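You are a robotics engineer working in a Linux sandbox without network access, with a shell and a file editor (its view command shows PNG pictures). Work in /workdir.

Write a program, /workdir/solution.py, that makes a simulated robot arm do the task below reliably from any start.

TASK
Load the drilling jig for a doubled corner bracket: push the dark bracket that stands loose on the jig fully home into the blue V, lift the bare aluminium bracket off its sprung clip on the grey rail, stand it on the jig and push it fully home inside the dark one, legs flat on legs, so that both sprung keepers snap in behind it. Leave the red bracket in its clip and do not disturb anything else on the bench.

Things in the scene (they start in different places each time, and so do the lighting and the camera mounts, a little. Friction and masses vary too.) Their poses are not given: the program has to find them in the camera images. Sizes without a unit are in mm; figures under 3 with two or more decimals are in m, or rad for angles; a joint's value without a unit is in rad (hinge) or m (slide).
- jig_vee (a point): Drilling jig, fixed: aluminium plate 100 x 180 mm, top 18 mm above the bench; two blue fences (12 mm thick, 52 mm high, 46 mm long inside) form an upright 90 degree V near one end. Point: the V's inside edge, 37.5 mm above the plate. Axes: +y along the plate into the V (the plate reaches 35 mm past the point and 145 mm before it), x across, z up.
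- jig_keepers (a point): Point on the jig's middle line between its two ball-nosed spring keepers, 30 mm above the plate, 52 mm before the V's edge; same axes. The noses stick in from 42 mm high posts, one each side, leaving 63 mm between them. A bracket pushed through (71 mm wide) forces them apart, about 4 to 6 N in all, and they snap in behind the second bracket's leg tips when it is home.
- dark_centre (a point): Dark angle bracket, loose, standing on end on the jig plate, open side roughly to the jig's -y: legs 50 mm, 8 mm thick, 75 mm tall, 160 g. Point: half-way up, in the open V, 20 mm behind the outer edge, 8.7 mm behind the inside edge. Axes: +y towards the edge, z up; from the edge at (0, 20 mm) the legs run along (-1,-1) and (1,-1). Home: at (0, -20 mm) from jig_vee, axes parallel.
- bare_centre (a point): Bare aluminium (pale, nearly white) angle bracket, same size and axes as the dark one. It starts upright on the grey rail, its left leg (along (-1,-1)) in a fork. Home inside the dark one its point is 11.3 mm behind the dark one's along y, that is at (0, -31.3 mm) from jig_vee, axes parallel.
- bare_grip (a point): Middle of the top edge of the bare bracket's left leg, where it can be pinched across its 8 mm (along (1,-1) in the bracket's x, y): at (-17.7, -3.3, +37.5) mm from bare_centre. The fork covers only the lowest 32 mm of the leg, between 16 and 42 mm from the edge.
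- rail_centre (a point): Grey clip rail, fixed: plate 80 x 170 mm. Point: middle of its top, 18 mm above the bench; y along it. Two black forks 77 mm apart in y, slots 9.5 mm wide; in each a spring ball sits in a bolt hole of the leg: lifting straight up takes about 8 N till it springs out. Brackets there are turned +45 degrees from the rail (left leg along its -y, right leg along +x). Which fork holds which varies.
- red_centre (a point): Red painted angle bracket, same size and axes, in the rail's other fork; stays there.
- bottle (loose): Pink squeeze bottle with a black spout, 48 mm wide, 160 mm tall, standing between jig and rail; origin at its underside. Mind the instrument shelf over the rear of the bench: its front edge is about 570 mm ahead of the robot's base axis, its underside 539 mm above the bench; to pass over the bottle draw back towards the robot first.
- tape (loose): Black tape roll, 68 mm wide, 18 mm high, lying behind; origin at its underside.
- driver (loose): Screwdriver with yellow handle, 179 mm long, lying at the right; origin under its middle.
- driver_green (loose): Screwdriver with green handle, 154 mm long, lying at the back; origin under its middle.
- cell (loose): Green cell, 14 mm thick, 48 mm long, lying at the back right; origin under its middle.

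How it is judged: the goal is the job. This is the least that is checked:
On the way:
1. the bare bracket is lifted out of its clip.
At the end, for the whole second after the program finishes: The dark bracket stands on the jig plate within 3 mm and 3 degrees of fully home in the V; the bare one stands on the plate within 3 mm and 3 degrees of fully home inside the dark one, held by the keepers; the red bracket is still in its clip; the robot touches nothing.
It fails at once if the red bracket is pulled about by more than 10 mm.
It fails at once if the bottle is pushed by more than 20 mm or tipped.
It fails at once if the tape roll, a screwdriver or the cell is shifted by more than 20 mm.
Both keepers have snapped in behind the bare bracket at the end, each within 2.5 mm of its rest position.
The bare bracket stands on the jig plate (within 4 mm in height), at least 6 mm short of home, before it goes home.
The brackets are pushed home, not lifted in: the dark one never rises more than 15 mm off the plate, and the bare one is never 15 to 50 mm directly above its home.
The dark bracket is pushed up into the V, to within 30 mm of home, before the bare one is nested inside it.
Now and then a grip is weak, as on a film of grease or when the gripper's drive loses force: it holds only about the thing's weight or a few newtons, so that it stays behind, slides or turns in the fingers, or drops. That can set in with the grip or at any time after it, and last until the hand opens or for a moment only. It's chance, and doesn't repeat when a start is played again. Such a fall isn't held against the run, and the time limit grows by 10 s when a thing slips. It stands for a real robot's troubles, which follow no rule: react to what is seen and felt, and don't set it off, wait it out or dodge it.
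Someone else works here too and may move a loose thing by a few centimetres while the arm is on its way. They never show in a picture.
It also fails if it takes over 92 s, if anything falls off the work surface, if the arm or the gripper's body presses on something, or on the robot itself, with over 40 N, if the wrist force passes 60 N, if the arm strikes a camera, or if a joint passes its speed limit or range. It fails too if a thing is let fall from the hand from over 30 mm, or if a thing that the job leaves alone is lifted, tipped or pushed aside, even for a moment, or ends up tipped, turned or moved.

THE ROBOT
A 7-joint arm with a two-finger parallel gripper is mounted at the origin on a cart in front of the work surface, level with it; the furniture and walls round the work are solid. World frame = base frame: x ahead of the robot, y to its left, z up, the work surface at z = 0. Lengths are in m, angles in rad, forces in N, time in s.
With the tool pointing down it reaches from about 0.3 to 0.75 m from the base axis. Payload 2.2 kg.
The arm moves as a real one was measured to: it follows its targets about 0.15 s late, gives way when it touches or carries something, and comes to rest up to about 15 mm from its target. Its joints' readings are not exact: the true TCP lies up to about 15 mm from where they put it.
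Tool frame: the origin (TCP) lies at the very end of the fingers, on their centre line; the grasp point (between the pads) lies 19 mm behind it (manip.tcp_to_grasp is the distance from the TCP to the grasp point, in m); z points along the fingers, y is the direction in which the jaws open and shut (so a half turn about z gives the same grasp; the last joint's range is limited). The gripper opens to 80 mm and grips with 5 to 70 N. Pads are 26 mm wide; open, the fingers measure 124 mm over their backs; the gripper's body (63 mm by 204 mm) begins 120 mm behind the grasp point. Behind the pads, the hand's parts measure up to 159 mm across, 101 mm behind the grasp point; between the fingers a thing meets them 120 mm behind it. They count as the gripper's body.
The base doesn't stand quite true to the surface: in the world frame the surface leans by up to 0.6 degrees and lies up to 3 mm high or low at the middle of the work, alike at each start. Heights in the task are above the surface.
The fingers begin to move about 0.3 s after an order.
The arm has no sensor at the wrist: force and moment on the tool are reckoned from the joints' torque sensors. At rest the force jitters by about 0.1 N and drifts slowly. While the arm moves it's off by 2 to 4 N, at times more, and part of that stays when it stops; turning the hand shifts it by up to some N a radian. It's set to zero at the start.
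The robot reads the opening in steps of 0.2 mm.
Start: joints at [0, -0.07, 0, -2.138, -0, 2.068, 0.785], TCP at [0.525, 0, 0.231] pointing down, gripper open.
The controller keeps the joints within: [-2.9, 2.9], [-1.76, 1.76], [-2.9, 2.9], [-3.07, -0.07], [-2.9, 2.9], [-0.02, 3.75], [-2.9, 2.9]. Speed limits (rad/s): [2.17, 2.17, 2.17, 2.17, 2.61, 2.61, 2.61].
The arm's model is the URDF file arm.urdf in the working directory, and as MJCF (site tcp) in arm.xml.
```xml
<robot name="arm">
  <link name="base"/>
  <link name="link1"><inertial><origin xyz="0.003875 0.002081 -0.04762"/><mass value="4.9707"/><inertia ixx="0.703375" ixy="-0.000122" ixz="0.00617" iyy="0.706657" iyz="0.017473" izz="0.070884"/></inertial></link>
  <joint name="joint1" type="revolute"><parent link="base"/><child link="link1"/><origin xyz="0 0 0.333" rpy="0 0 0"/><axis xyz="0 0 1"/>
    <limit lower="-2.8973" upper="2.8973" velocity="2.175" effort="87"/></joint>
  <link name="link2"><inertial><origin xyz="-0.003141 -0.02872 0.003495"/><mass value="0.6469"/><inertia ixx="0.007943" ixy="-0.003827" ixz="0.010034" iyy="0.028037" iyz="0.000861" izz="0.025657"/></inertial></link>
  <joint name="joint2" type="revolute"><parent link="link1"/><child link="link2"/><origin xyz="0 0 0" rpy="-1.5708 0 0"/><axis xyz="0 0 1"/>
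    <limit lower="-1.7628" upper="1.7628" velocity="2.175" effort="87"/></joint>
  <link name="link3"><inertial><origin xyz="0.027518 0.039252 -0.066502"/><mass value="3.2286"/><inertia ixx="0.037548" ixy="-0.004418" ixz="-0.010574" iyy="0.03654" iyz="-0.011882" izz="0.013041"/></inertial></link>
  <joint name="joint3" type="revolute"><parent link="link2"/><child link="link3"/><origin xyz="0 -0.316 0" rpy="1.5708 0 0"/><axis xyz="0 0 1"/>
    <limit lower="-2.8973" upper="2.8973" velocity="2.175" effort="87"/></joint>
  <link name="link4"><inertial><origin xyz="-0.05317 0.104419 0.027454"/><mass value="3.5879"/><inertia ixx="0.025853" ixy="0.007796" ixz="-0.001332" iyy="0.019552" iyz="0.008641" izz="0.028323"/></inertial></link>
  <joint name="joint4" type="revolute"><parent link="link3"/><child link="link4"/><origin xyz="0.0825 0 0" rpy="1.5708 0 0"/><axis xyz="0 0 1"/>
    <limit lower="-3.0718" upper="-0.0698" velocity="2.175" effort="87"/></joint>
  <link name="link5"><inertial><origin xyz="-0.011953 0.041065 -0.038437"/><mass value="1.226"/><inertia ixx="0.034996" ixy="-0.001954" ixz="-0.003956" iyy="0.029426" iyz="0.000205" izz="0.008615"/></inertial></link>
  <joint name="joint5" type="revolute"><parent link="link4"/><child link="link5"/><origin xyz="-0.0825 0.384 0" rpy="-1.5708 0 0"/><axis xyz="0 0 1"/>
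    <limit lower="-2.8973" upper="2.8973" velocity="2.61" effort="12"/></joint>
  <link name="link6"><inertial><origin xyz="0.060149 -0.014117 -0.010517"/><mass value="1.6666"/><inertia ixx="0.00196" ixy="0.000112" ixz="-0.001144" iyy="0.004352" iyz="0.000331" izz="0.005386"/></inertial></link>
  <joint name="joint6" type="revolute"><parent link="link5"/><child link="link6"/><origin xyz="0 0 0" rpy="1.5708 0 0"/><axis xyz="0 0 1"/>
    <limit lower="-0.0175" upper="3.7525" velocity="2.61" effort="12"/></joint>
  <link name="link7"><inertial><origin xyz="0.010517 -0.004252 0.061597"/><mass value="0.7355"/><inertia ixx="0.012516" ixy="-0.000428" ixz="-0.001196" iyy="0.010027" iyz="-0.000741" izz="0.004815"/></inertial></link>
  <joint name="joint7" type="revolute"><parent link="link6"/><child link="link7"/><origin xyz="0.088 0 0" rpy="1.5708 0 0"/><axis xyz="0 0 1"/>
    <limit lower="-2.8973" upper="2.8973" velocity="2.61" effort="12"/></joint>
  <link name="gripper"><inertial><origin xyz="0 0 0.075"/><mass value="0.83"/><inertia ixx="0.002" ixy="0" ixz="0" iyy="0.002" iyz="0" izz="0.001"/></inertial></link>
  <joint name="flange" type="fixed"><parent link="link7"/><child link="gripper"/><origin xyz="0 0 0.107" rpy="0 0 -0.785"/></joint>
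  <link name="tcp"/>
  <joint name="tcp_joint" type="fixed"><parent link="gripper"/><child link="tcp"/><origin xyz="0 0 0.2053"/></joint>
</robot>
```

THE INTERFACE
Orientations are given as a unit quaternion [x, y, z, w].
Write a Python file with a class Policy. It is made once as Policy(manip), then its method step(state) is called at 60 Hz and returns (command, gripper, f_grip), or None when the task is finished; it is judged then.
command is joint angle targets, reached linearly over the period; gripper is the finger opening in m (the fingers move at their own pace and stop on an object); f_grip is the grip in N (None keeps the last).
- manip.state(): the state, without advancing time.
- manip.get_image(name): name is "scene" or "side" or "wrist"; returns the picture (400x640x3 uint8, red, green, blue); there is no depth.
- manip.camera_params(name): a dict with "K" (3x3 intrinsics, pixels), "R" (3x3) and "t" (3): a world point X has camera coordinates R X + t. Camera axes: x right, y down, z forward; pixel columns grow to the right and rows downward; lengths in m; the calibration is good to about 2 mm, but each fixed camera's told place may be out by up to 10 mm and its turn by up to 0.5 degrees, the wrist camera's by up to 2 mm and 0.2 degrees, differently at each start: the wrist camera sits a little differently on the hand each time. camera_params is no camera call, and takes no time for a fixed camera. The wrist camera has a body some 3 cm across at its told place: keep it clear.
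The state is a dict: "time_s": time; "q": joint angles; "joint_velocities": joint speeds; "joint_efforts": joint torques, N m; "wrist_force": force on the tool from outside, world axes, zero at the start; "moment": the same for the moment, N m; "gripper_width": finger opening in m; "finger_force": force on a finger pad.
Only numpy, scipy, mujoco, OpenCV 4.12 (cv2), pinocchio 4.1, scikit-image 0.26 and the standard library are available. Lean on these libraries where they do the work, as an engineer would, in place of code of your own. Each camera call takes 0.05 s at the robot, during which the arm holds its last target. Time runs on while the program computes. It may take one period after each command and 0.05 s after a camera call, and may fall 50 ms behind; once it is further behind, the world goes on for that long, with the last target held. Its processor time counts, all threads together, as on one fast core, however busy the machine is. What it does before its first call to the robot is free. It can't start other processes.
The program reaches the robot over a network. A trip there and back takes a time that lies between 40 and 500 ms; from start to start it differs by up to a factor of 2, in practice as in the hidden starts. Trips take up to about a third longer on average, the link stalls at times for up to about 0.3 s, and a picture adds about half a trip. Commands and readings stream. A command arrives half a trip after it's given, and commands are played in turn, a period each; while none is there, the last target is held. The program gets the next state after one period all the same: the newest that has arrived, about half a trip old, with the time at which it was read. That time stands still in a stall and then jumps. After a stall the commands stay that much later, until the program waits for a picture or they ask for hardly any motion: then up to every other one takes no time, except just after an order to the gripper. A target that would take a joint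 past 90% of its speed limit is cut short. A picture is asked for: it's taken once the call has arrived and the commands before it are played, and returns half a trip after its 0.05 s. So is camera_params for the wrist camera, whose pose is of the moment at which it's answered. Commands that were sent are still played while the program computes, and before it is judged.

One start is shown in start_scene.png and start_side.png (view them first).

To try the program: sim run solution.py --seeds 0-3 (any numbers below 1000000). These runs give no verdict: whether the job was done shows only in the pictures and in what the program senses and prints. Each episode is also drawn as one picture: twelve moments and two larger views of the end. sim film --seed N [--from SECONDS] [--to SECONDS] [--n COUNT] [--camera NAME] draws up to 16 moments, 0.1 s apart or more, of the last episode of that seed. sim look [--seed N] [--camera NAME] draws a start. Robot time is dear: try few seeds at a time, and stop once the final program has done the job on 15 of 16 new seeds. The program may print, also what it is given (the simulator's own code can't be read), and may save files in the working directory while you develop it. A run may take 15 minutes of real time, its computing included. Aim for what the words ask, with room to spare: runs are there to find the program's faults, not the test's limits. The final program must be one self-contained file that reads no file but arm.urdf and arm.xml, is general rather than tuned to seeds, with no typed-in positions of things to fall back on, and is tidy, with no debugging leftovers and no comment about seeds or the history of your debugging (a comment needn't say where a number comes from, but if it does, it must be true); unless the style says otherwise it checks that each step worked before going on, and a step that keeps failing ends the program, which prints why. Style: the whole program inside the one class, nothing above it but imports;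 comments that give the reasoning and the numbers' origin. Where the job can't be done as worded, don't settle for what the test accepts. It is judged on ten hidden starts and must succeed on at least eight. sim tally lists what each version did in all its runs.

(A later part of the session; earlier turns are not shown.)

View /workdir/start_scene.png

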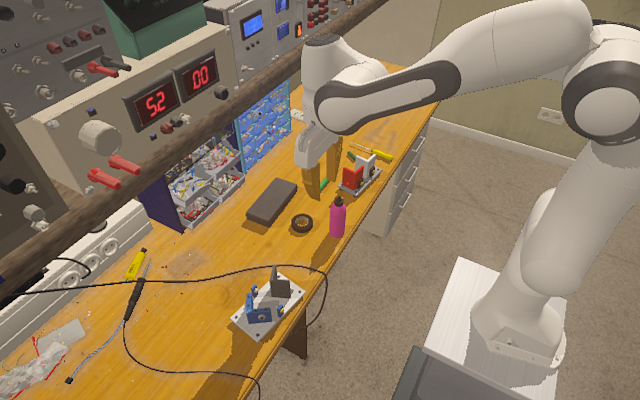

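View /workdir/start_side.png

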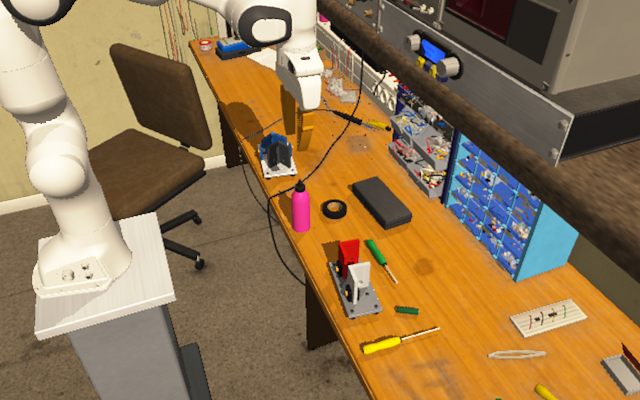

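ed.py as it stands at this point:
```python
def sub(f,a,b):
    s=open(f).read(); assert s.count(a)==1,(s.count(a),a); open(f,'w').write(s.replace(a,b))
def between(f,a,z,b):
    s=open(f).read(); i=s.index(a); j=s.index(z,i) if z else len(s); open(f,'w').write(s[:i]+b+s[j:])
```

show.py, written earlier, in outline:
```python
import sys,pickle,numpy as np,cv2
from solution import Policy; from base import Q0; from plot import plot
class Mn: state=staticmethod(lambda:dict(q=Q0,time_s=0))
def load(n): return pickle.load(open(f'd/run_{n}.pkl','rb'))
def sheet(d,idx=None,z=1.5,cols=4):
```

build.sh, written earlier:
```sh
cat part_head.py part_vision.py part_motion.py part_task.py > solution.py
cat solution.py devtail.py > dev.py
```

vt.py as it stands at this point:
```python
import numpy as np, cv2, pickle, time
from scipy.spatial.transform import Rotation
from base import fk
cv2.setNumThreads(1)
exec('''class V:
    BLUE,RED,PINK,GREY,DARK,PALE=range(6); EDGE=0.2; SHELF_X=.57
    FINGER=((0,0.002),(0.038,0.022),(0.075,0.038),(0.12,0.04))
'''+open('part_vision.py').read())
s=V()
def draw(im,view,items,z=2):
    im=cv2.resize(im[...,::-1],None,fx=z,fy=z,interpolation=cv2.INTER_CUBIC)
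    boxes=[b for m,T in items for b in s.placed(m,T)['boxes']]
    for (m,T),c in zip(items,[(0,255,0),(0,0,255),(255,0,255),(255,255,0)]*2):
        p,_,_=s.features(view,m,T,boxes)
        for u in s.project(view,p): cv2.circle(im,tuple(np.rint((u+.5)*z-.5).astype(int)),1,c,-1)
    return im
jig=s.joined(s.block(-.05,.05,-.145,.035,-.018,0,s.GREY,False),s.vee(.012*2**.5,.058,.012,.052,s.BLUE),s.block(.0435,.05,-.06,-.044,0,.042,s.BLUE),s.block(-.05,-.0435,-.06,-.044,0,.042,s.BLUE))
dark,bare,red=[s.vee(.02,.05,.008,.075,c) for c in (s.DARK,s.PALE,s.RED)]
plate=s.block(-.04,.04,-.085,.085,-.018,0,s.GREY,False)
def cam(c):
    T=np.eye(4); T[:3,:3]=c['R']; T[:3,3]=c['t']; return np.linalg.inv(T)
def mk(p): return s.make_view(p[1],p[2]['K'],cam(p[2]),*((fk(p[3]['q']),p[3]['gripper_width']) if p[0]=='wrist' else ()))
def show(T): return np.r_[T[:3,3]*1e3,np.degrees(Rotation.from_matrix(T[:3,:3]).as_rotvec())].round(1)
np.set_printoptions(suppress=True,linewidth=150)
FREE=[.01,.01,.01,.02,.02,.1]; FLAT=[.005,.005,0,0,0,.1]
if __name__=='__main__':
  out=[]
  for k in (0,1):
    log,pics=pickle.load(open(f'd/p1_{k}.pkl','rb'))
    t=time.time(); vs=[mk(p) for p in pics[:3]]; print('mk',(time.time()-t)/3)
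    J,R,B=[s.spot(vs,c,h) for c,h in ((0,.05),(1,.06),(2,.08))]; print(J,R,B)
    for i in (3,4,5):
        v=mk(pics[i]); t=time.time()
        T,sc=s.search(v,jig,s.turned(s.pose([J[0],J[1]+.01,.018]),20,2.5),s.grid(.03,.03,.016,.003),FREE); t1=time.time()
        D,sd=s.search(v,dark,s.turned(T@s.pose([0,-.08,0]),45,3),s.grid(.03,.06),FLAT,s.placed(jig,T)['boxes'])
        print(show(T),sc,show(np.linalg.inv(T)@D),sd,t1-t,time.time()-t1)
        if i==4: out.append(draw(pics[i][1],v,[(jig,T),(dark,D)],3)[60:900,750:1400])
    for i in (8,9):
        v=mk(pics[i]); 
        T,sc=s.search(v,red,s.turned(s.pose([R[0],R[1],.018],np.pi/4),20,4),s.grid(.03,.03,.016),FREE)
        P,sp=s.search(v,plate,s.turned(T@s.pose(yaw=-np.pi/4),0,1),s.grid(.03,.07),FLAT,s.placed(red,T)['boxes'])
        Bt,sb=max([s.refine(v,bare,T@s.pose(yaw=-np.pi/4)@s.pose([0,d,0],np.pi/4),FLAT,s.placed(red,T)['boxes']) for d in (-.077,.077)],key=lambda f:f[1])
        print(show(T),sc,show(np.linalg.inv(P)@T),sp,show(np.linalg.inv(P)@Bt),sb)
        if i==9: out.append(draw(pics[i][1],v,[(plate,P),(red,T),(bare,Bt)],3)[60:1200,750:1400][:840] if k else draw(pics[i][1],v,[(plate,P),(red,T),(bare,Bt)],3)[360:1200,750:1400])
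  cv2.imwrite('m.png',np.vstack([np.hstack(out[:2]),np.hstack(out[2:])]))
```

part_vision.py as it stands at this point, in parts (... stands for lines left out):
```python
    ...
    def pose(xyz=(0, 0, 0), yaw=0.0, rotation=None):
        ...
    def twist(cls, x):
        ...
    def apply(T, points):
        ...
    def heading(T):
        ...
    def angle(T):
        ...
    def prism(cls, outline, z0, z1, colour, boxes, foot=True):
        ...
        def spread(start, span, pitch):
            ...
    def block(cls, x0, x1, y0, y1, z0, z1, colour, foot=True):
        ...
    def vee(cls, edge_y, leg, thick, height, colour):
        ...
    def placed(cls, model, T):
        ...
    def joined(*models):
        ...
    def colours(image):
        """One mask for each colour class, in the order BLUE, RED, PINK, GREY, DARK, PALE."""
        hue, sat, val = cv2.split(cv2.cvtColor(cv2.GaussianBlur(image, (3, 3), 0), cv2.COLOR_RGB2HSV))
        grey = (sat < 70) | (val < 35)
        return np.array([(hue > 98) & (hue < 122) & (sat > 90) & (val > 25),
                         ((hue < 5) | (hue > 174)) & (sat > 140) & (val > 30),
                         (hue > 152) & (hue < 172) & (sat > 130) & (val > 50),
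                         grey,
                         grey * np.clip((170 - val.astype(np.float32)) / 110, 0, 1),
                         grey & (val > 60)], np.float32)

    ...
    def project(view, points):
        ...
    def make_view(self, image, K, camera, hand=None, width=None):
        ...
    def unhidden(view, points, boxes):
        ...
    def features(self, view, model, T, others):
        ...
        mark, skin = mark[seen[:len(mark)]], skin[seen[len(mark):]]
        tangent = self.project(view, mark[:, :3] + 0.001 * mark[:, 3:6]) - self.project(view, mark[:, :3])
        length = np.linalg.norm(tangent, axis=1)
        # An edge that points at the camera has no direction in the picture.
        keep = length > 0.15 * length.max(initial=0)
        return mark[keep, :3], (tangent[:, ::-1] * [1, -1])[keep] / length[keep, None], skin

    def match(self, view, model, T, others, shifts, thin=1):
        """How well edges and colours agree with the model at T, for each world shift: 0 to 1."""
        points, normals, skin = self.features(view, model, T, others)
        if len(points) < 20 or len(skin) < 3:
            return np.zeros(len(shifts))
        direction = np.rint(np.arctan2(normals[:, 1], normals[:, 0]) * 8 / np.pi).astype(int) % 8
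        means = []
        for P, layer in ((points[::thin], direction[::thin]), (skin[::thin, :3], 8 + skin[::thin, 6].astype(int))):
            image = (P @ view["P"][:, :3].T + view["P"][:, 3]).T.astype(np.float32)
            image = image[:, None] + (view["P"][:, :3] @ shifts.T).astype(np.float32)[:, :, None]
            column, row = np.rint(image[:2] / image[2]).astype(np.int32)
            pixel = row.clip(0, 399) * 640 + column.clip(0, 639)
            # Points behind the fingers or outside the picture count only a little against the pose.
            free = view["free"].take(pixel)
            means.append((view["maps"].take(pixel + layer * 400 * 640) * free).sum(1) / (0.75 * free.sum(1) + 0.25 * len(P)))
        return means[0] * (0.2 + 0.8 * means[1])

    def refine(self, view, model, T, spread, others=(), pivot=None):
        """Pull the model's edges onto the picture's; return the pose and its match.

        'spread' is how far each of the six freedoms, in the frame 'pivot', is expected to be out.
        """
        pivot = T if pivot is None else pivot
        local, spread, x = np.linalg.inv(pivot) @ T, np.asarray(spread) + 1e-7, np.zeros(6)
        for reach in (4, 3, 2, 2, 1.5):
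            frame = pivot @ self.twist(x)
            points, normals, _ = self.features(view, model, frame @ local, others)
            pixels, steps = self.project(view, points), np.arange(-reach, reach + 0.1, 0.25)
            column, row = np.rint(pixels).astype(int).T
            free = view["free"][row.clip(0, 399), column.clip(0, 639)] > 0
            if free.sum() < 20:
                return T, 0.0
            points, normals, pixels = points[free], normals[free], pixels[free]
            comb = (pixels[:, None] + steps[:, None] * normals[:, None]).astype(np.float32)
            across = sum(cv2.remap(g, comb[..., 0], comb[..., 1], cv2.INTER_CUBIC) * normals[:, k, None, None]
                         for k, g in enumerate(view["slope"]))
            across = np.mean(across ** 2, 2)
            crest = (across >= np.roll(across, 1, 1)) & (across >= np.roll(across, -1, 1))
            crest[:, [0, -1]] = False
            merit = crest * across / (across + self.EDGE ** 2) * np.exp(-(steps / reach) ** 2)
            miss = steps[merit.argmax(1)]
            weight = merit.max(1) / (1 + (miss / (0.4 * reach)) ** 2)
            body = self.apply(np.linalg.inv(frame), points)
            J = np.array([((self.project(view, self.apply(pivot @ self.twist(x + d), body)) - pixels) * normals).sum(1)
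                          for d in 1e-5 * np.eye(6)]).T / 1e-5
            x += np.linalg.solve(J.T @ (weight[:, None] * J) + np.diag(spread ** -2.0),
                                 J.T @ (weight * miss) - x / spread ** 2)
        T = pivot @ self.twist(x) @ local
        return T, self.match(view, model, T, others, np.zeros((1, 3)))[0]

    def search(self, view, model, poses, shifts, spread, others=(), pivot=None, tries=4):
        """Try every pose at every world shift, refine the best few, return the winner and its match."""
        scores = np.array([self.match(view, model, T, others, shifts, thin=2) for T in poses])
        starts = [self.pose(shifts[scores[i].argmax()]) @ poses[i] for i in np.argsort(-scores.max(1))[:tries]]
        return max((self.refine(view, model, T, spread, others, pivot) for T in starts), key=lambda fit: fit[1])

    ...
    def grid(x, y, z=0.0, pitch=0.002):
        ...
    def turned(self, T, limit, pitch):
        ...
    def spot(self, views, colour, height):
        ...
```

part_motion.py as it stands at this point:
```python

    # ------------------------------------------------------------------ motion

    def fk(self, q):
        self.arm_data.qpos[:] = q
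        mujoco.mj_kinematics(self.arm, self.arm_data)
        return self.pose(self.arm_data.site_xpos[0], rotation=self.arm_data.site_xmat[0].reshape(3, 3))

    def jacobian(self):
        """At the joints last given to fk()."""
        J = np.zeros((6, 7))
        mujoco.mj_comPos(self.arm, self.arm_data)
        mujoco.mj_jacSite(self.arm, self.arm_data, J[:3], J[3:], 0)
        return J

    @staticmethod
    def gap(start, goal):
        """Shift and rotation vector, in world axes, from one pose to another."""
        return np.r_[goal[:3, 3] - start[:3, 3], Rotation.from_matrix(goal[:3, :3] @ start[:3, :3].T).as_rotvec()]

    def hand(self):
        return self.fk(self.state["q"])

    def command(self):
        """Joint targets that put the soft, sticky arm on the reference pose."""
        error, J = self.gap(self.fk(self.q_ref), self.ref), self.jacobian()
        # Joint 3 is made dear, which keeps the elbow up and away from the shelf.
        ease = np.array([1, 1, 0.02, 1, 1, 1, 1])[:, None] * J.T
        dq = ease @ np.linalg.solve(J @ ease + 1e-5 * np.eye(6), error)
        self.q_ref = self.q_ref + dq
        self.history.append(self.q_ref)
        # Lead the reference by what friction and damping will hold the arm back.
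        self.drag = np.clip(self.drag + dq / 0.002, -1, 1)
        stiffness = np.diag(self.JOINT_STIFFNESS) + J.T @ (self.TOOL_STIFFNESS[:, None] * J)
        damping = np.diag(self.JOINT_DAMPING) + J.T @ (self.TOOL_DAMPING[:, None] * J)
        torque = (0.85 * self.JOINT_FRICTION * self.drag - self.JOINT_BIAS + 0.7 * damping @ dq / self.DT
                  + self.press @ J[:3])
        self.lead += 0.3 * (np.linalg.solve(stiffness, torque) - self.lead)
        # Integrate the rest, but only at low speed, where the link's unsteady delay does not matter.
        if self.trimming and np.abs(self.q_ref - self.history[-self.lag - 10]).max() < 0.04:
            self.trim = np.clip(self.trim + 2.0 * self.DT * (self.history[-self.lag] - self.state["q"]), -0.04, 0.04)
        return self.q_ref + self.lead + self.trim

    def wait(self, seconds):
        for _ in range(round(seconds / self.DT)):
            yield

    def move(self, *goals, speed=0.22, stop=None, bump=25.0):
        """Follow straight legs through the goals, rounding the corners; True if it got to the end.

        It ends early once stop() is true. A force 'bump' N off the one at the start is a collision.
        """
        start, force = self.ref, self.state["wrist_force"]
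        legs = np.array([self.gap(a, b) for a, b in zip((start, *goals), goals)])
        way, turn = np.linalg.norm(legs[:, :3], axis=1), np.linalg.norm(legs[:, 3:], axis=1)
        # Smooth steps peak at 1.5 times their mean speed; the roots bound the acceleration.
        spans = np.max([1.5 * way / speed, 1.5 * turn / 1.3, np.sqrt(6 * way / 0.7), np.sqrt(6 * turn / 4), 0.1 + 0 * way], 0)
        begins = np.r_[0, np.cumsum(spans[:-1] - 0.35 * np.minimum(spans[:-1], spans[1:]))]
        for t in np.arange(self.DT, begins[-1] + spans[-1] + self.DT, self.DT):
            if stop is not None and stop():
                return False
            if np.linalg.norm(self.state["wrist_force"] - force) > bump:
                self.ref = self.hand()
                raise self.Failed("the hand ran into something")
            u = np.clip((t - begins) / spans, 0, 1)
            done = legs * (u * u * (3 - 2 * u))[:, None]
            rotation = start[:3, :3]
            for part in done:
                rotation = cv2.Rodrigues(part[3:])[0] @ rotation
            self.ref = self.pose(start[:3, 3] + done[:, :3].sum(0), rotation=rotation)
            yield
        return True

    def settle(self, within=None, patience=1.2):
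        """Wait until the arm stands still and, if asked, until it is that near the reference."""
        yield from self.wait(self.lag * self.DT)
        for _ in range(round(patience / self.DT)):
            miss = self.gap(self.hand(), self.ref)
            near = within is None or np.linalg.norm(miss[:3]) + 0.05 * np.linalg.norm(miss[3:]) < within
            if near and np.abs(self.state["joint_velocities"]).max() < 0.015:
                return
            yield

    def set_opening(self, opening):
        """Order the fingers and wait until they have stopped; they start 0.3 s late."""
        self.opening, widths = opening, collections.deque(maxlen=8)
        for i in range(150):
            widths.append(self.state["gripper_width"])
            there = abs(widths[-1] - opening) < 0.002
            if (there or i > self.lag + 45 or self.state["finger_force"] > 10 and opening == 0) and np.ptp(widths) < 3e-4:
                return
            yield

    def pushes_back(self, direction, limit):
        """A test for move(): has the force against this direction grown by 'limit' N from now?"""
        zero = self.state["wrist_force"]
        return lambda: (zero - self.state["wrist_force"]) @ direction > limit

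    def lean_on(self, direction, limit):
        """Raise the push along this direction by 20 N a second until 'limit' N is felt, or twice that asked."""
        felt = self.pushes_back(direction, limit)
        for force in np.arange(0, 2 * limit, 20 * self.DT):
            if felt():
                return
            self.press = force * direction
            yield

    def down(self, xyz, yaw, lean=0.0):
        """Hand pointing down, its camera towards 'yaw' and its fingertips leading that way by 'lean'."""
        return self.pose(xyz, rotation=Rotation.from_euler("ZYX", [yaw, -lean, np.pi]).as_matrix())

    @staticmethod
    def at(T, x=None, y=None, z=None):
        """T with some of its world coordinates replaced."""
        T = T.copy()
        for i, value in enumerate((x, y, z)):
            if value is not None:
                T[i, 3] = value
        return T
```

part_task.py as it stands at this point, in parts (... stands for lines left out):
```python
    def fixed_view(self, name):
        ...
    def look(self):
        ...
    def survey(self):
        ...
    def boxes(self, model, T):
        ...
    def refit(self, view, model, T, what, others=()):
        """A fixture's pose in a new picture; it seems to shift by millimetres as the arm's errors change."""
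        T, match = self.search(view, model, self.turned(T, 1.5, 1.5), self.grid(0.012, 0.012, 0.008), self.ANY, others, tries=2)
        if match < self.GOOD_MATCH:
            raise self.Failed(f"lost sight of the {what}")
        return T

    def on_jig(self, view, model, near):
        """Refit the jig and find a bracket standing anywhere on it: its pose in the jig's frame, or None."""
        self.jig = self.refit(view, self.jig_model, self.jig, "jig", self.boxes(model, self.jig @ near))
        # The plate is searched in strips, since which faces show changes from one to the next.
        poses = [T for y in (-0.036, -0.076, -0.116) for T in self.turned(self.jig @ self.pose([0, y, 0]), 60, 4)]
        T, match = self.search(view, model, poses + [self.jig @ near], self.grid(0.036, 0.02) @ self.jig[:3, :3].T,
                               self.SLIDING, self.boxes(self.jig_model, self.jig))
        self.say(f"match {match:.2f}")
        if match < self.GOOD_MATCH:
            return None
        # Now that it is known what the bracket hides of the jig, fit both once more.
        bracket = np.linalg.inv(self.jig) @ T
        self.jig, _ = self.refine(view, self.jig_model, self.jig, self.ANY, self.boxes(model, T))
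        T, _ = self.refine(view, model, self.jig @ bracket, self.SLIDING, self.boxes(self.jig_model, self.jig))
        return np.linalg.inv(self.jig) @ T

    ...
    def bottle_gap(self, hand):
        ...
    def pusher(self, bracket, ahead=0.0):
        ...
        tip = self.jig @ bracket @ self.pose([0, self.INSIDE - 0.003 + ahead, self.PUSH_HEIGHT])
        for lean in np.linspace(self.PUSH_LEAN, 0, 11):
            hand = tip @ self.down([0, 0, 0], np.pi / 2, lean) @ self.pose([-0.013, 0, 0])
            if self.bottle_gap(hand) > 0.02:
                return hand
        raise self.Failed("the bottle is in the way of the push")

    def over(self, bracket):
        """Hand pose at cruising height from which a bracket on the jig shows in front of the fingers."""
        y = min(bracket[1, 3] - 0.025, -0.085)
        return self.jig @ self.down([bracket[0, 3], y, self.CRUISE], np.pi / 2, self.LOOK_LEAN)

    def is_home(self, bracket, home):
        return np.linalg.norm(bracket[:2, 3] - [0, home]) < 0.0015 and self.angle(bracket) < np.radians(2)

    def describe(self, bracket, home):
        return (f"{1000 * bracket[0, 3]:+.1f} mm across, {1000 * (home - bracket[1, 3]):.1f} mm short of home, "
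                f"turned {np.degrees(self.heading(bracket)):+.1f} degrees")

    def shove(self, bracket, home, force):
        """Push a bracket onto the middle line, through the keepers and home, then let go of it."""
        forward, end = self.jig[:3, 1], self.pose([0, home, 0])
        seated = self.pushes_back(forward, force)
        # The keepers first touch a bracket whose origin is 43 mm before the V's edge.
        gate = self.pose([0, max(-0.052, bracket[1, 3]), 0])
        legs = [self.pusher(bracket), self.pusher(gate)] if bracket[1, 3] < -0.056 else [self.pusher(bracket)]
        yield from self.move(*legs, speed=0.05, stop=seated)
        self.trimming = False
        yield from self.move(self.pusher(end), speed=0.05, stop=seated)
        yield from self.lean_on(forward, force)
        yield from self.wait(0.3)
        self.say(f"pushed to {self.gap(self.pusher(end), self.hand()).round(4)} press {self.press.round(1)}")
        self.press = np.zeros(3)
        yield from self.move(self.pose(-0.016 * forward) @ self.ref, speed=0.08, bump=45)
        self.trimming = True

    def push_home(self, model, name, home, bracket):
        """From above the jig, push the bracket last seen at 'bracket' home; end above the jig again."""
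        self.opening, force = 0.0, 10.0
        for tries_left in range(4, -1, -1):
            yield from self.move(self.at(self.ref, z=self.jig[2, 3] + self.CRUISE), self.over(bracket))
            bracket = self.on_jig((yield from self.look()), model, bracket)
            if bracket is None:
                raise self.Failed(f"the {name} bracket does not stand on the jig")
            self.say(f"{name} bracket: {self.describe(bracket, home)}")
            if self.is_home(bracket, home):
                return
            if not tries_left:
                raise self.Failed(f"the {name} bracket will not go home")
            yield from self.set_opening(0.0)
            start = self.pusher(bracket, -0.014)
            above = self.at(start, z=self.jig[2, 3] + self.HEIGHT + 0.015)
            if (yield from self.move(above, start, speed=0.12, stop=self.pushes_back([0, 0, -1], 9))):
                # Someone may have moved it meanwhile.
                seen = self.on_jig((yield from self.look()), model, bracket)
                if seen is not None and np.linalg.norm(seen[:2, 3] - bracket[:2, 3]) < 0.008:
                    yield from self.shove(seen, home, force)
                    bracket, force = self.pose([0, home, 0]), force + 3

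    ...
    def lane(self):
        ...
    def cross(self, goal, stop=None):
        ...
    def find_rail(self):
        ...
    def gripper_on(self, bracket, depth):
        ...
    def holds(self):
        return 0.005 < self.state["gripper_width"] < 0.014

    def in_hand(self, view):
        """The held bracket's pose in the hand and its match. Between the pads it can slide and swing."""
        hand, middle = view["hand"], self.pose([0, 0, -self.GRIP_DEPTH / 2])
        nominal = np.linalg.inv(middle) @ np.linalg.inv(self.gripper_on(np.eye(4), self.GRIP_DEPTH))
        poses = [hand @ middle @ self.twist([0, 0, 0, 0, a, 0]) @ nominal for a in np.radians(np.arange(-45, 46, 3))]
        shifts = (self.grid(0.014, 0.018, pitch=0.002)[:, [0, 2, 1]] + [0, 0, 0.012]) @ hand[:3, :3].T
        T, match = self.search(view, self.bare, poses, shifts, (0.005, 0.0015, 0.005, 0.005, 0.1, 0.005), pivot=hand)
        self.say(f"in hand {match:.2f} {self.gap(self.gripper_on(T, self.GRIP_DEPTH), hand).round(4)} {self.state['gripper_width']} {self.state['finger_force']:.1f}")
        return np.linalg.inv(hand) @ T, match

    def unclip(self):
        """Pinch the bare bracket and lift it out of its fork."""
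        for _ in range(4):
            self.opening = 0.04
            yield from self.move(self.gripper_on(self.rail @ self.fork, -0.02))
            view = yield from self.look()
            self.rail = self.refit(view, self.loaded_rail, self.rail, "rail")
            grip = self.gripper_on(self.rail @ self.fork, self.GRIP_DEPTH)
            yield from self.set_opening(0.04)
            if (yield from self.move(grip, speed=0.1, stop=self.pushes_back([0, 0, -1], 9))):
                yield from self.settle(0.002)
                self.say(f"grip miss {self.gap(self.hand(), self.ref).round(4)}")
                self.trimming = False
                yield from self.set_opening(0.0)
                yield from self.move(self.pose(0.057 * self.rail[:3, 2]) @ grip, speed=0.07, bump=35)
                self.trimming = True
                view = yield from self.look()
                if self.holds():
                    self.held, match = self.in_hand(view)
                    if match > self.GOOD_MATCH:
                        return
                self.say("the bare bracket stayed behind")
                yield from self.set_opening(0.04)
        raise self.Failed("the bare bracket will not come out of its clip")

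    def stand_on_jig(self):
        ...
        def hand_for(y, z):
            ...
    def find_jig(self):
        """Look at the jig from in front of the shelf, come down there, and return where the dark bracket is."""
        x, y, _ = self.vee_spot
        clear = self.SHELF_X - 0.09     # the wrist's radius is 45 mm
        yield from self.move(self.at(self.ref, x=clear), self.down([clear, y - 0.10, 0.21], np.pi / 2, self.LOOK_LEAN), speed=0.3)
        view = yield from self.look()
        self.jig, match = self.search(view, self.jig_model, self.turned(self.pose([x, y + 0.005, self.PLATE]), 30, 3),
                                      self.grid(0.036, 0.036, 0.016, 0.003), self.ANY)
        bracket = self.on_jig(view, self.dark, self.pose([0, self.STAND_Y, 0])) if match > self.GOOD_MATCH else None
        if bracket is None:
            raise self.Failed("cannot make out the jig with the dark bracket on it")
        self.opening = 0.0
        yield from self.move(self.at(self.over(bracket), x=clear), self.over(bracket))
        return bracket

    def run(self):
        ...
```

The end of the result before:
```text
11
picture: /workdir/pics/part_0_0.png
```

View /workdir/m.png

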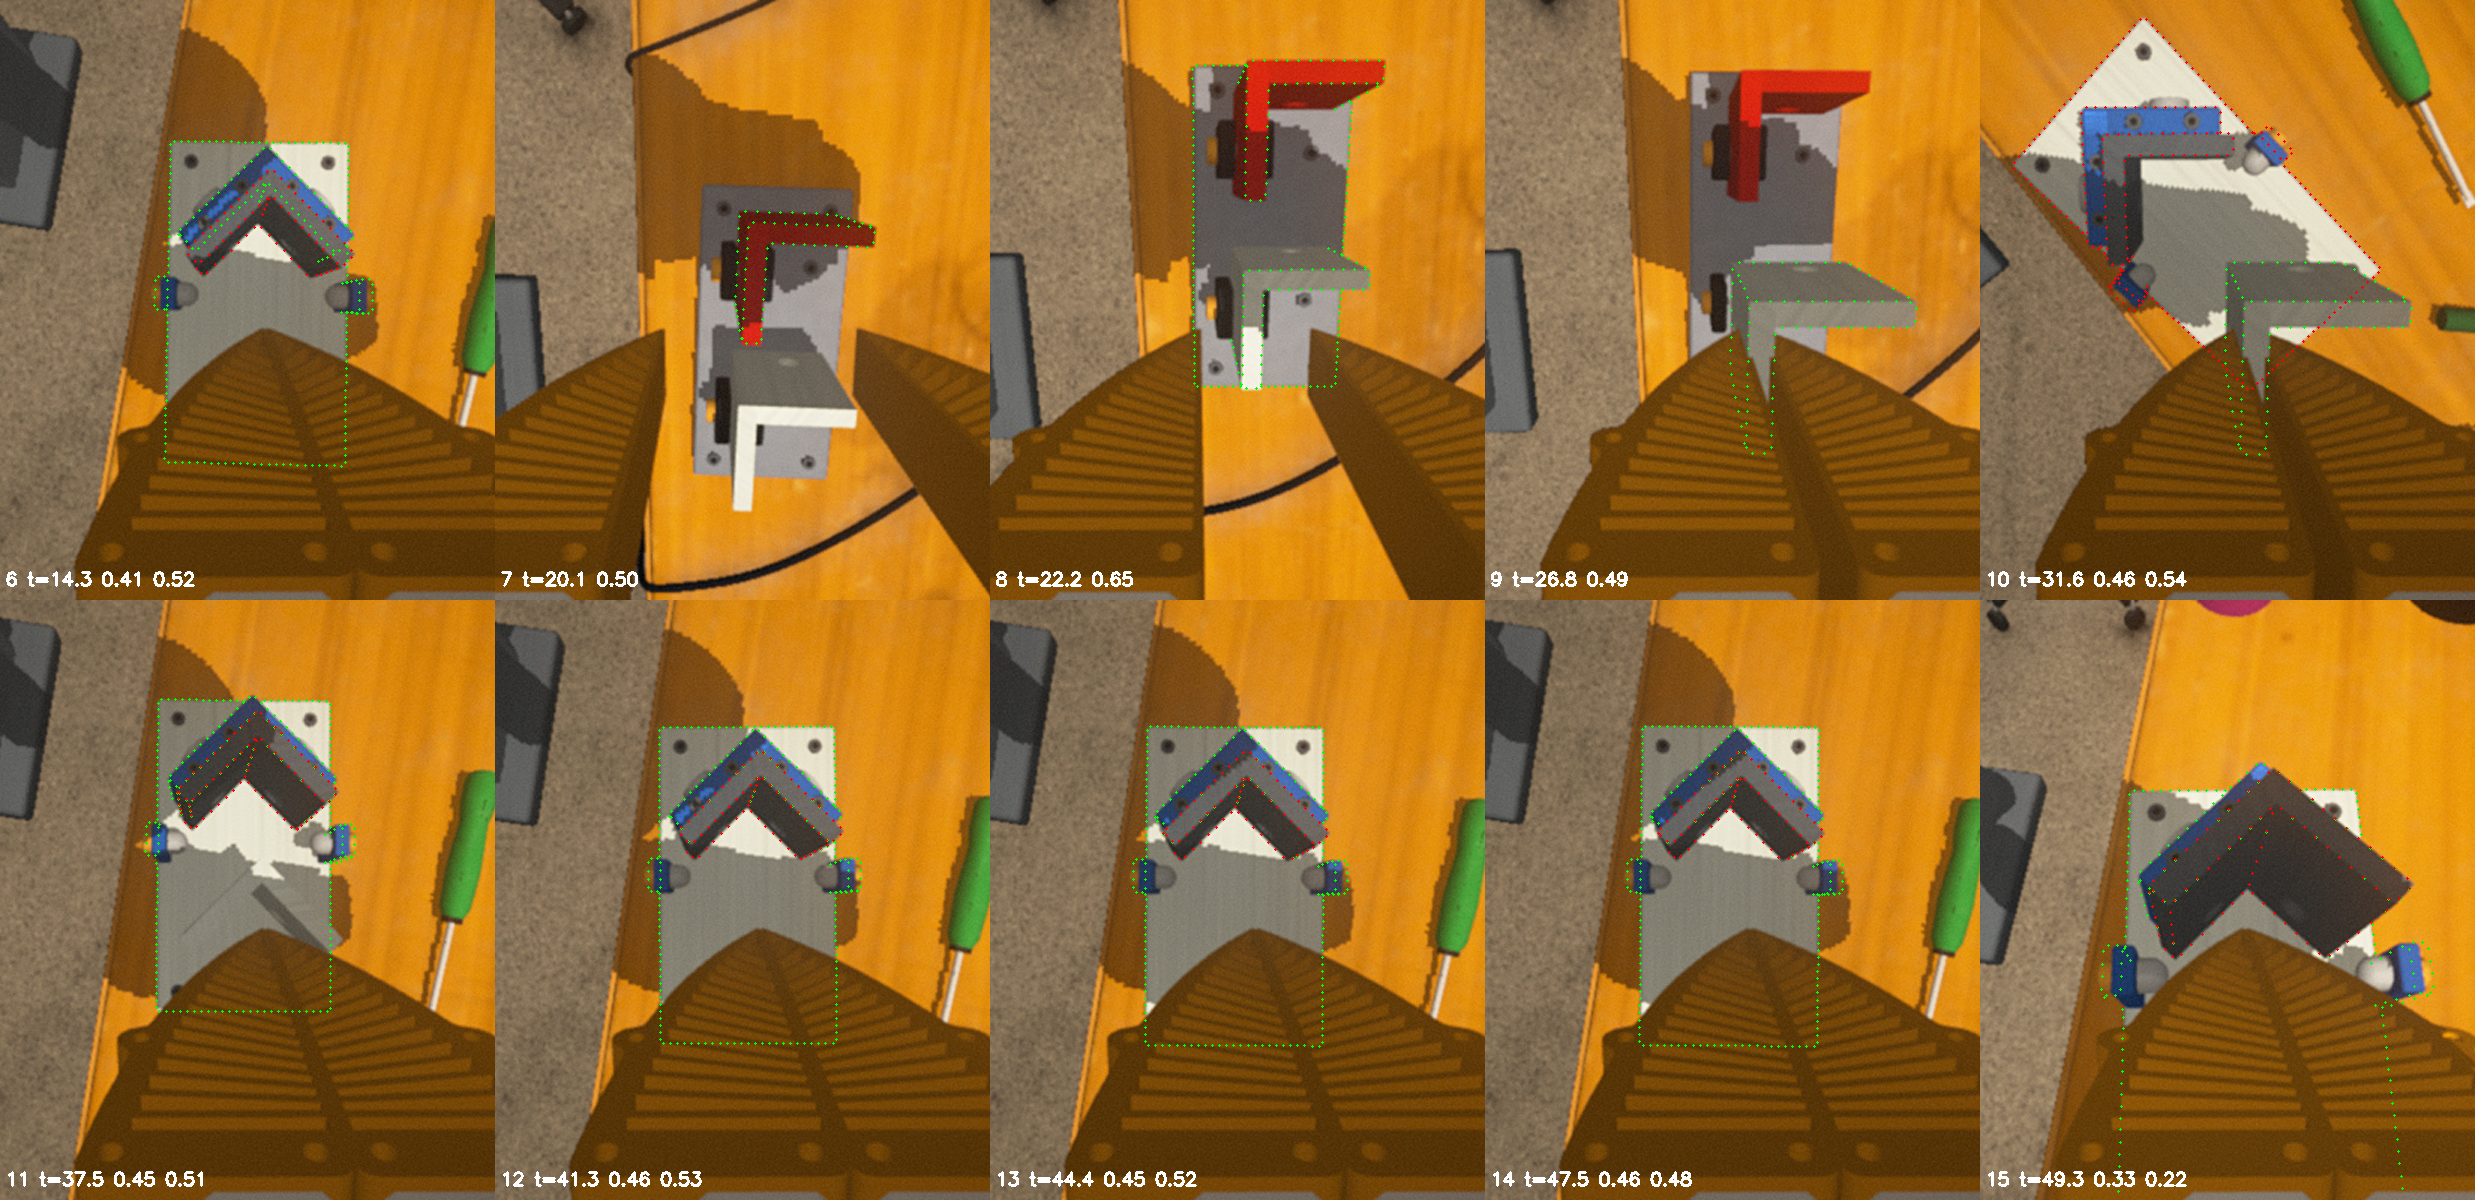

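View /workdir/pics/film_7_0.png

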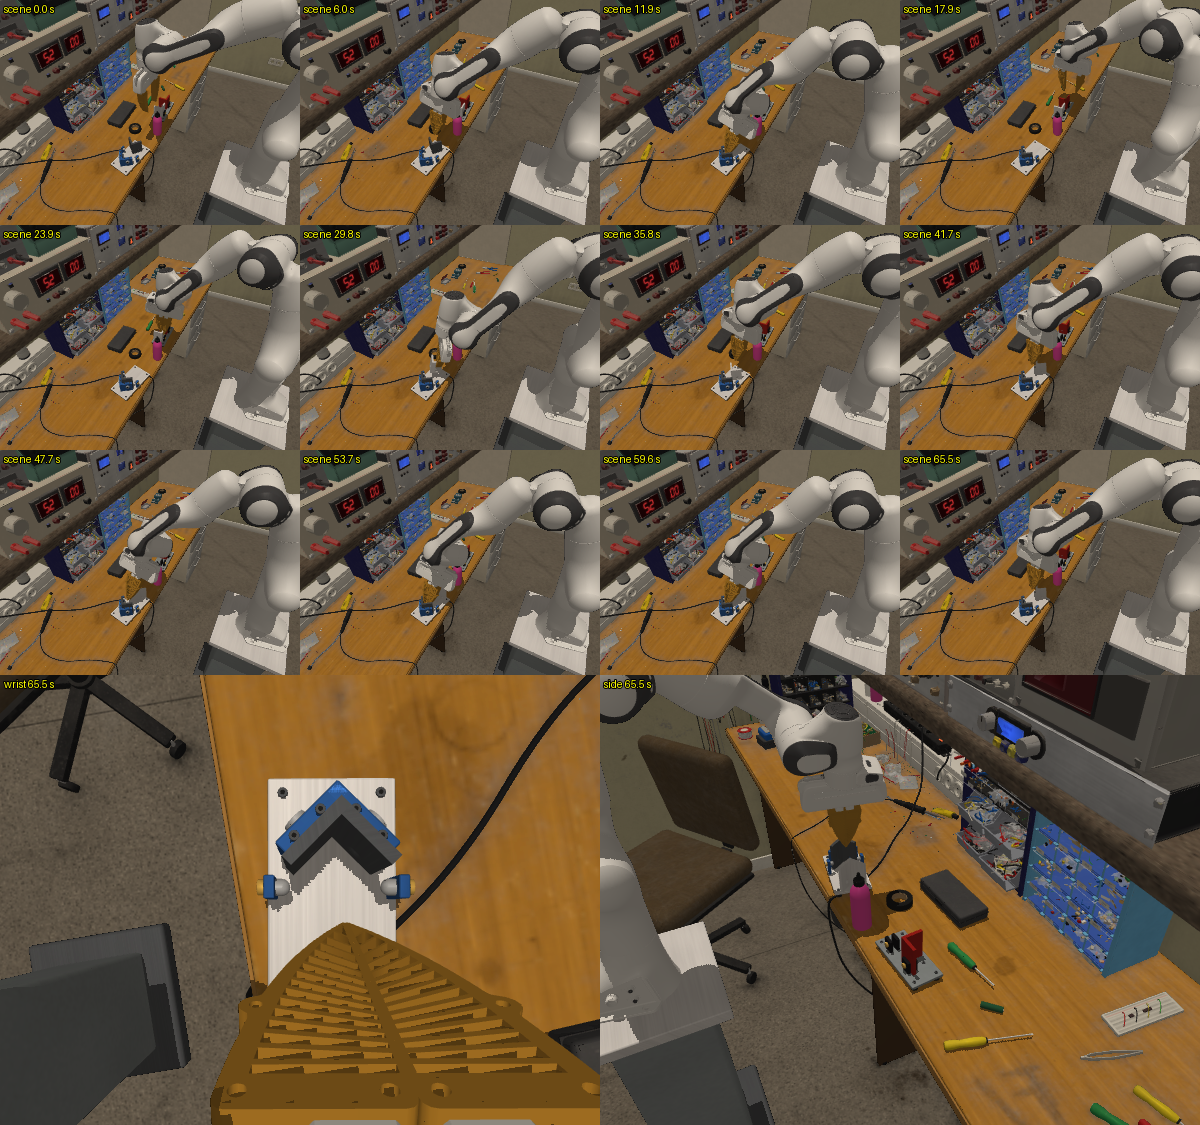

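```bash
cd /workdir; python - <<'E'
from ed import *
between('part_vision.py','    def search','    @staticmethod\n    def grid','''    def search(self, view, model, poses, shifts, spread, others=(), pivot=None, tries=5, expected=None):
        """Try every pose at every world shift, refine the best few, return the winner and its match.

        A fit near the pose 'expected' wins unless another is clearly better: shadows make rivals.
        """
        scores = np.array([self.match(view, model, T, others, shifts, thin=2) for T in poses])
        starts = [self.pose(shifts[scores[i].argmax()]) @ poses[i] for i in np.argsort(-scores.max(1))[:tries]]
        best = max((self.refine(view, model, T, spread, others, pivot) for T in starts), key=lambda fit: fit[1])
        if expected is not None:
            near = self.search(view, model, [expected], self.grid(0.004, 0.004, pitch=0.001), spread, others, pivot)
            if 1.15 * near[1] > best[1]:
                return near
        return best

''')
sub('part_task.py','def on_jig(self, view, model, near):','def on_jig(self, view, model, home, near):')
sub('part_task.py','''for y in (-0.036, -0.076, -0.116) for T in self.turned(self.jig @ self.pose([0, y, 0]), 60, 4)]
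        T, match = self.search(view, model, poses + [self.jig @ near], self.grid(0.036, 0.02) @ self.jig[:3, :3].T,
                               self.SLIDING, self.boxes(self.jig_model, self.jig))''','''for y in home - np.array([0.018, 0.058, 0.098])
                 for T in self.turned(self.jig @ self.pose([0, y, 0]), 60, 4)]
        T, match = self.search(view, model, poses, self.grid(0.036, 0.02) @ self.jig[:3, :3].T, self.SLIDING,
                               self.boxes(self.jig_model, self.jig), expected=self.jig @ near)''')
s=open('part_task.py').read().replace('self.look()), model, bracket)','self.look()), model, home, bracket)').replace('self.on_jig(view, self.dark, ','self.on_jig(view, self.dark, self.DARK_HOME, ');open('part_task.py','w').write(s)
between('part_task.py','    def over','    def is_home','''    def over(self, bracket):
        """Hand pose at cruising height with the camera behind a bracket on the jig.

        The bare bracket's top has the plate's colour, so only its inner faces give it away.
        """
        hand = self.jig @ self.down([bracket[0, 3] + 0.012, bracket[1, 3] - 0.05, self.CRUISE], np.pi / 2, self.LOOK_LEAN)
        return hand

''')
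sub('part_task.py','pivot=hand)','pivot=hand,\n                               expected=hand @ self.held)')
sub('part_task.py','''                if self.holds():
''','''                self.held = np.linalg.inv(grip) @ self.rail @ self.fork
                if self.holds():
''')
sub('part_task.py','0.005 < self.state["gripper_width"] < 0.014','0.004 < self.state["gripper_width"] < 0.014')
sub('part_task.py','self.lean_on(forward, force)','self.lean_on(forward, 2 * force, seated)')
between('part_motion.py','    def lean_on','    def down','''    def lean_on(self, direction, limit, enough):
        """Raise the push along this direction by 20 N a second, up to 'limit' N or until enough() is true."""
        for force in np.arange(0, limit, 20 * self.DT):
            if enough():
                return
            self.press = force * direction
            yield

''')
E
sh build.sh; cat > t1.py <<'E'
from show import *
for E in (.2,.12):
  s.EDGE=E
  for n in (2541566,2540058):
    d=load(n); s.state=dict(time_s=0,gripper_width=0,finger_force=0)
    for i in (9,10):
        v=s.make_view(*d['views'][i][1]); s.held=np.linalg.inv(s.gripper_on(np.eye(4),.03)); s.in_hand(v)
    jm=s.jig_model; s.jig_model=s.joined(jm,s.placed(s.dark,s.pose([0,-.02,0])))
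    for i in (6,11,13):
        v=s.make_view(*d['views'][i][1]); s.jig=[f for f in d['fits'] if f[0]==i][0][2]
        s.GOOD_MATCH=0.0; b=s.on_jig(v,s.bare,s.BARE_HOME,s.pose([0,-.08 if i==11 else -.0313,0])); print(i,s.describe(b,s.BARE_HOME))
    s.jig_model=jm
E
python t1.py
```

```text
  0.0 s  in hand 0.57 [ 0.0001 -0.0021 -0.0029 -0.0029 -0.0008  0.    ] 0 0.0
  0.0 s  in hand 0.60 [-0.0012 -0.0004 -0.0029 -0.001   0.0014 -0.0011] 0 0.0
  0.0 s  match 0.46
6 -5.2 mm across, 12.1 mm short of home, turned +3.3 degrees
  0.0 s  match 0.50
11 -1.3 mm across, 50.7 mm short of home, turned +0.2 degrees
  0.0 s  match 0.46
13 -5.0 mm across, 12.4 mm short of home, turned +2.3 degrees
  0.0 s  in hand 0.49 [ 0.0014  0.0003 -0.0019 -0.0039  0.001   0.0004] 0 0.0
  0.0 s  in hand 0.46 [ 0.0014 -0.0007 -0.0022 -0.0032  0.0024  0.0008] 0 0.0
  0.0 s  match 0.28
6 -14.0 mm across, 2.6 mm short of home, turned -0.9 degrees
  0.0 s  match 0.27
11 +2.0 mm across, 52.9 mm short of home, turned -0.1 degrees
  0.0 s  match 0.25
13 -3.5 mm across, 3.6 mm short of home, turned +0.0 degrees
  0.0 s  in hand 0.61 [ 0.     -0.0021 -0.0027 -0.0032 -0.0004  0.    ] 0 0.0
  0.0 s  in hand 0.64 [-0.0012 -0.0004 -0.0029 -0.001   0.0014 -0.0012] 0 0.0
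  0.0 s  match 0.44
6 -5.3 mm across, 12.0 mm short of home, turned +3.3 degrees
  0.0 s  match 0.58
11 -1.3 mm across, 50.7 mm short of home, turned +0.2 degrees
  0.0 s  match 0.44
13 -5.0 mm across, 12.4 mm short of home, turned +2.3 degrees
  0.0 s  in hand 0.55 [ 0.0014  0.0003 -0.0019 -0.0042  0.0007  0.0002] 0 0.0
  0.0 s  in hand 0.52 [ 0.0014 -0.0008 -0.0023 -0.0028  0.0024  0.0006] 0 0.0
  0.0 s  match 0.30
6 -14.0 mm across, 2.5 mm short of home, turned -1.3 degrees
  0.0 s  match 0.33
11 +2.1 mm across, 53.0 mm short of home, turned -0.2 degrees
  0.0 s  match 0.27
13 -3.5 mm across, 3.6 mm short of home, turned +0.0 degrees
```

```bash
cd /workdir; python - <<'E'
from ed import *
between('part_vision.py','    def refine','    def search','''    def in_picture(self, view, points):
        """The points' pixels, and which of them are in the picture and not behind the fingers."""
        pixels = self.project(view, points)
        column, row = np.rint(pixels).astype(int).T
        return pixels, view["free"][row.clip(0, 399), column.clip(0, 639)] > 0

    def crests(self, view, pixels, normals, reach):
        """Along each normal: the offset of the likeliest edge, its merit, and how true it runs (0 to 1)."""
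        steps = np.arange(-reach, reach + 0.1, 0.25)
        comb = (pixels[:, None] + steps[:, None] * normals[:, None]).astype(np.float32)
        gx, gy = (cv2.remap(g, comb[..., 0], comb[..., 1], cv2.INTER_CUBIC) for g in view["slope"])
        nx, ny = normals.T[:, :, None, None]
        across, along = np.mean((gx * nx + gy * ny) ** 2, 2), np.mean((gx * ny - gy * nx) ** 2, 2)
        crest = (across >= np.roll(across, 1, 1)) & (across >= np.roll(across, -1, 1))
        crest[:, [0, -1]] = False
        merit = crest * across / (across + self.EDGE ** 2) * np.exp(-(steps / reach) ** 2)
        best = np.arange(len(pixels)), merit.argmax(1)
        # A part's edge is straight to a few degrees; a shadow's is ragged.
        true = np.exp(-along[best] / (0.03 * across[best] + 0.03 ** 2))
        return steps[best[1]], merit[best], true

    def refine(self, view, model, T, spread, others=(), pivot=None):
        """Pull the model's edges onto the picture's; return the pose and its match, 0 to 1.

        'spread' is how far each of the six freedoms, in the frame 'pivot', is expected to be out.
        """
        pivot = T if pivot is None else pivot
        local, spread, x = np.linalg.inv(pivot) @ T, np.asarray(spread) + 1e-7, np.zeros(6)
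        for reach in (4, 3, 2, 2, 1.5, 1.5):
            frame = pivot @ self.twist(x)
            points, normals, skin = self.features(view, model, frame @ local, others)
            pixels, free = self.in_picture(view, points)
            if free.sum() < 20:
                return T, 0.0
            points, normals, pixels = points[free], normals[free], pixels[free]
            miss, merit, true = self.crests(view, pixels, normals, reach)
            weight = merit * (0.3 + 0.7 * true) / (1 + (miss / (0.4 * reach)) ** 2)
            body = self.apply(np.linalg.inv(frame), points)
            J = np.array([((self.project(view, self.apply(pivot @ self.twist(x + d), body)) - pixels) * normals).sum(1)
                          for d in 1e-5 * np.eye(6)]).T / 1e-5
            x += np.linalg.solve(J.T @ (weight[:, None] * J) + np.diag(spread ** -2.0),
                                 J.T @ (weight * miss) - x / spread ** 2)
        edges = np.sum(merit * true) / (0.75 * free.sum() + 0.25 * len(free))
        pixels, free = self.in_picture(view, skin[:, :3])
        column, row = np.rint(pixels[free]).astype(int).T
        colour = view["maps"][8 + skin[free, 6].astype(int), row, column].sum() / max(free.sum(), 1)
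        return pivot @ self.twist(x) @ local, edges * colour

''')
sub('part_vision.py','others, shifts, thin=1):\n        """How well edges and colours agree with the model at T, for each world shift: 0 to 1."""','others, shifts):\n        """Roughly how well edges and colours agree with the model at T, for each world shift."""')
sub('part_vision.py','shifts, thin=2)','shifts)')
s=open('part_vision.py').read().replace('::thin','::2');open('part_vision.py','w').write(s)
sub('part_vision.py','np.clip((170 - val.astype(np.float32)) / 110, 0, 1)','np.clip((190 - val.astype(np.float32)) / 80, 0, 1)')
E
sh build.sh; python t1.py
```

```text
  0.0 s  in hand 0.65 [ 0.0001 -0.0021 -0.0028 -0.0031 -0.0006 -0.0001] 0 0.0
  0.0 s  in hand 0.73 [-0.0012 -0.0004 -0.003  -0.0005  0.0011 -0.001 ] 0 0.0
  0.0 s  match 0.27
6 -5.9 mm across, 12.0 mm short of home, turned -0.1 degrees
  0.0 s  match 0.54
11 -1.3 mm across, 50.7 mm short of home, turned +0.2 degrees
  0.0 s  match 0.27
13 -5.6 mm across, 12.7 mm short of home, turned -0.1 degrees
  0.0 s  in hand 0.61 [ 0.0014  0.0004 -0.0019 -0.0038  0.0006  0.0003] 0 0.0
  0.0 s  in hand 0.55 [ 0.0014 -0.0007 -0.0022 -0.0031  0.0021  0.0004] 0 0.0
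  0.0 s  match 0.25
6 -5.1 mm across, 11.9 mm short of home, turned +0.1 degrees
  0.0 s  match 0.29
11 +2.1 mm across, 53.0 mm short of home, turned -0.2 degrees
  0.0 s  match 0.22
13 +0.0 mm across, 0.1 mm short of home, turned -0.1 degrees
  0.0 s  in hand 0.67 [ 0.0001 -0.0021 -0.0029 -0.0027 -0.0004 -0.0002] 0 0.0
  0.0 s  in hand 0.75 [-0.0012 -0.0004 -0.0029 -0.0006  0.0011 -0.0011] 0 0.0
  0.0 s  match 0.28
6 -5.9 mm across, 12.0 mm short of home, turned -0.1 degrees
  0.0 s  match 0.61
11 -1.3 mm across, 50.6 mm short of home, turned +0.2 degrees
  0.0 s  match 0.27
13 -5.6 mm across, 12.7 mm short of home, turned -0.3 degrees
  0.0 s  in hand 0.65 [ 0.0014  0.0004 -0.0019 -0.0039  0.0009  0.0001] 0 0.0
  0.0 s  in hand 0.59 [ 0.0014 -0.0007 -0.0022 -0.0028  0.0018  0.0007] 0 0.0
  0.0 s  match 0.26
6 -5.1 mm across, 11.9 mm short of home, turned +0.0 degrees
  0.0 s  match 0.34
11 +2.2 mm across, 53.0 mm short of home, turned -0.3 degrees
  0.0 s  match 0.20
13 -3.5 mm across, 3.6 mm short of home, turned +0.0 degrees
```

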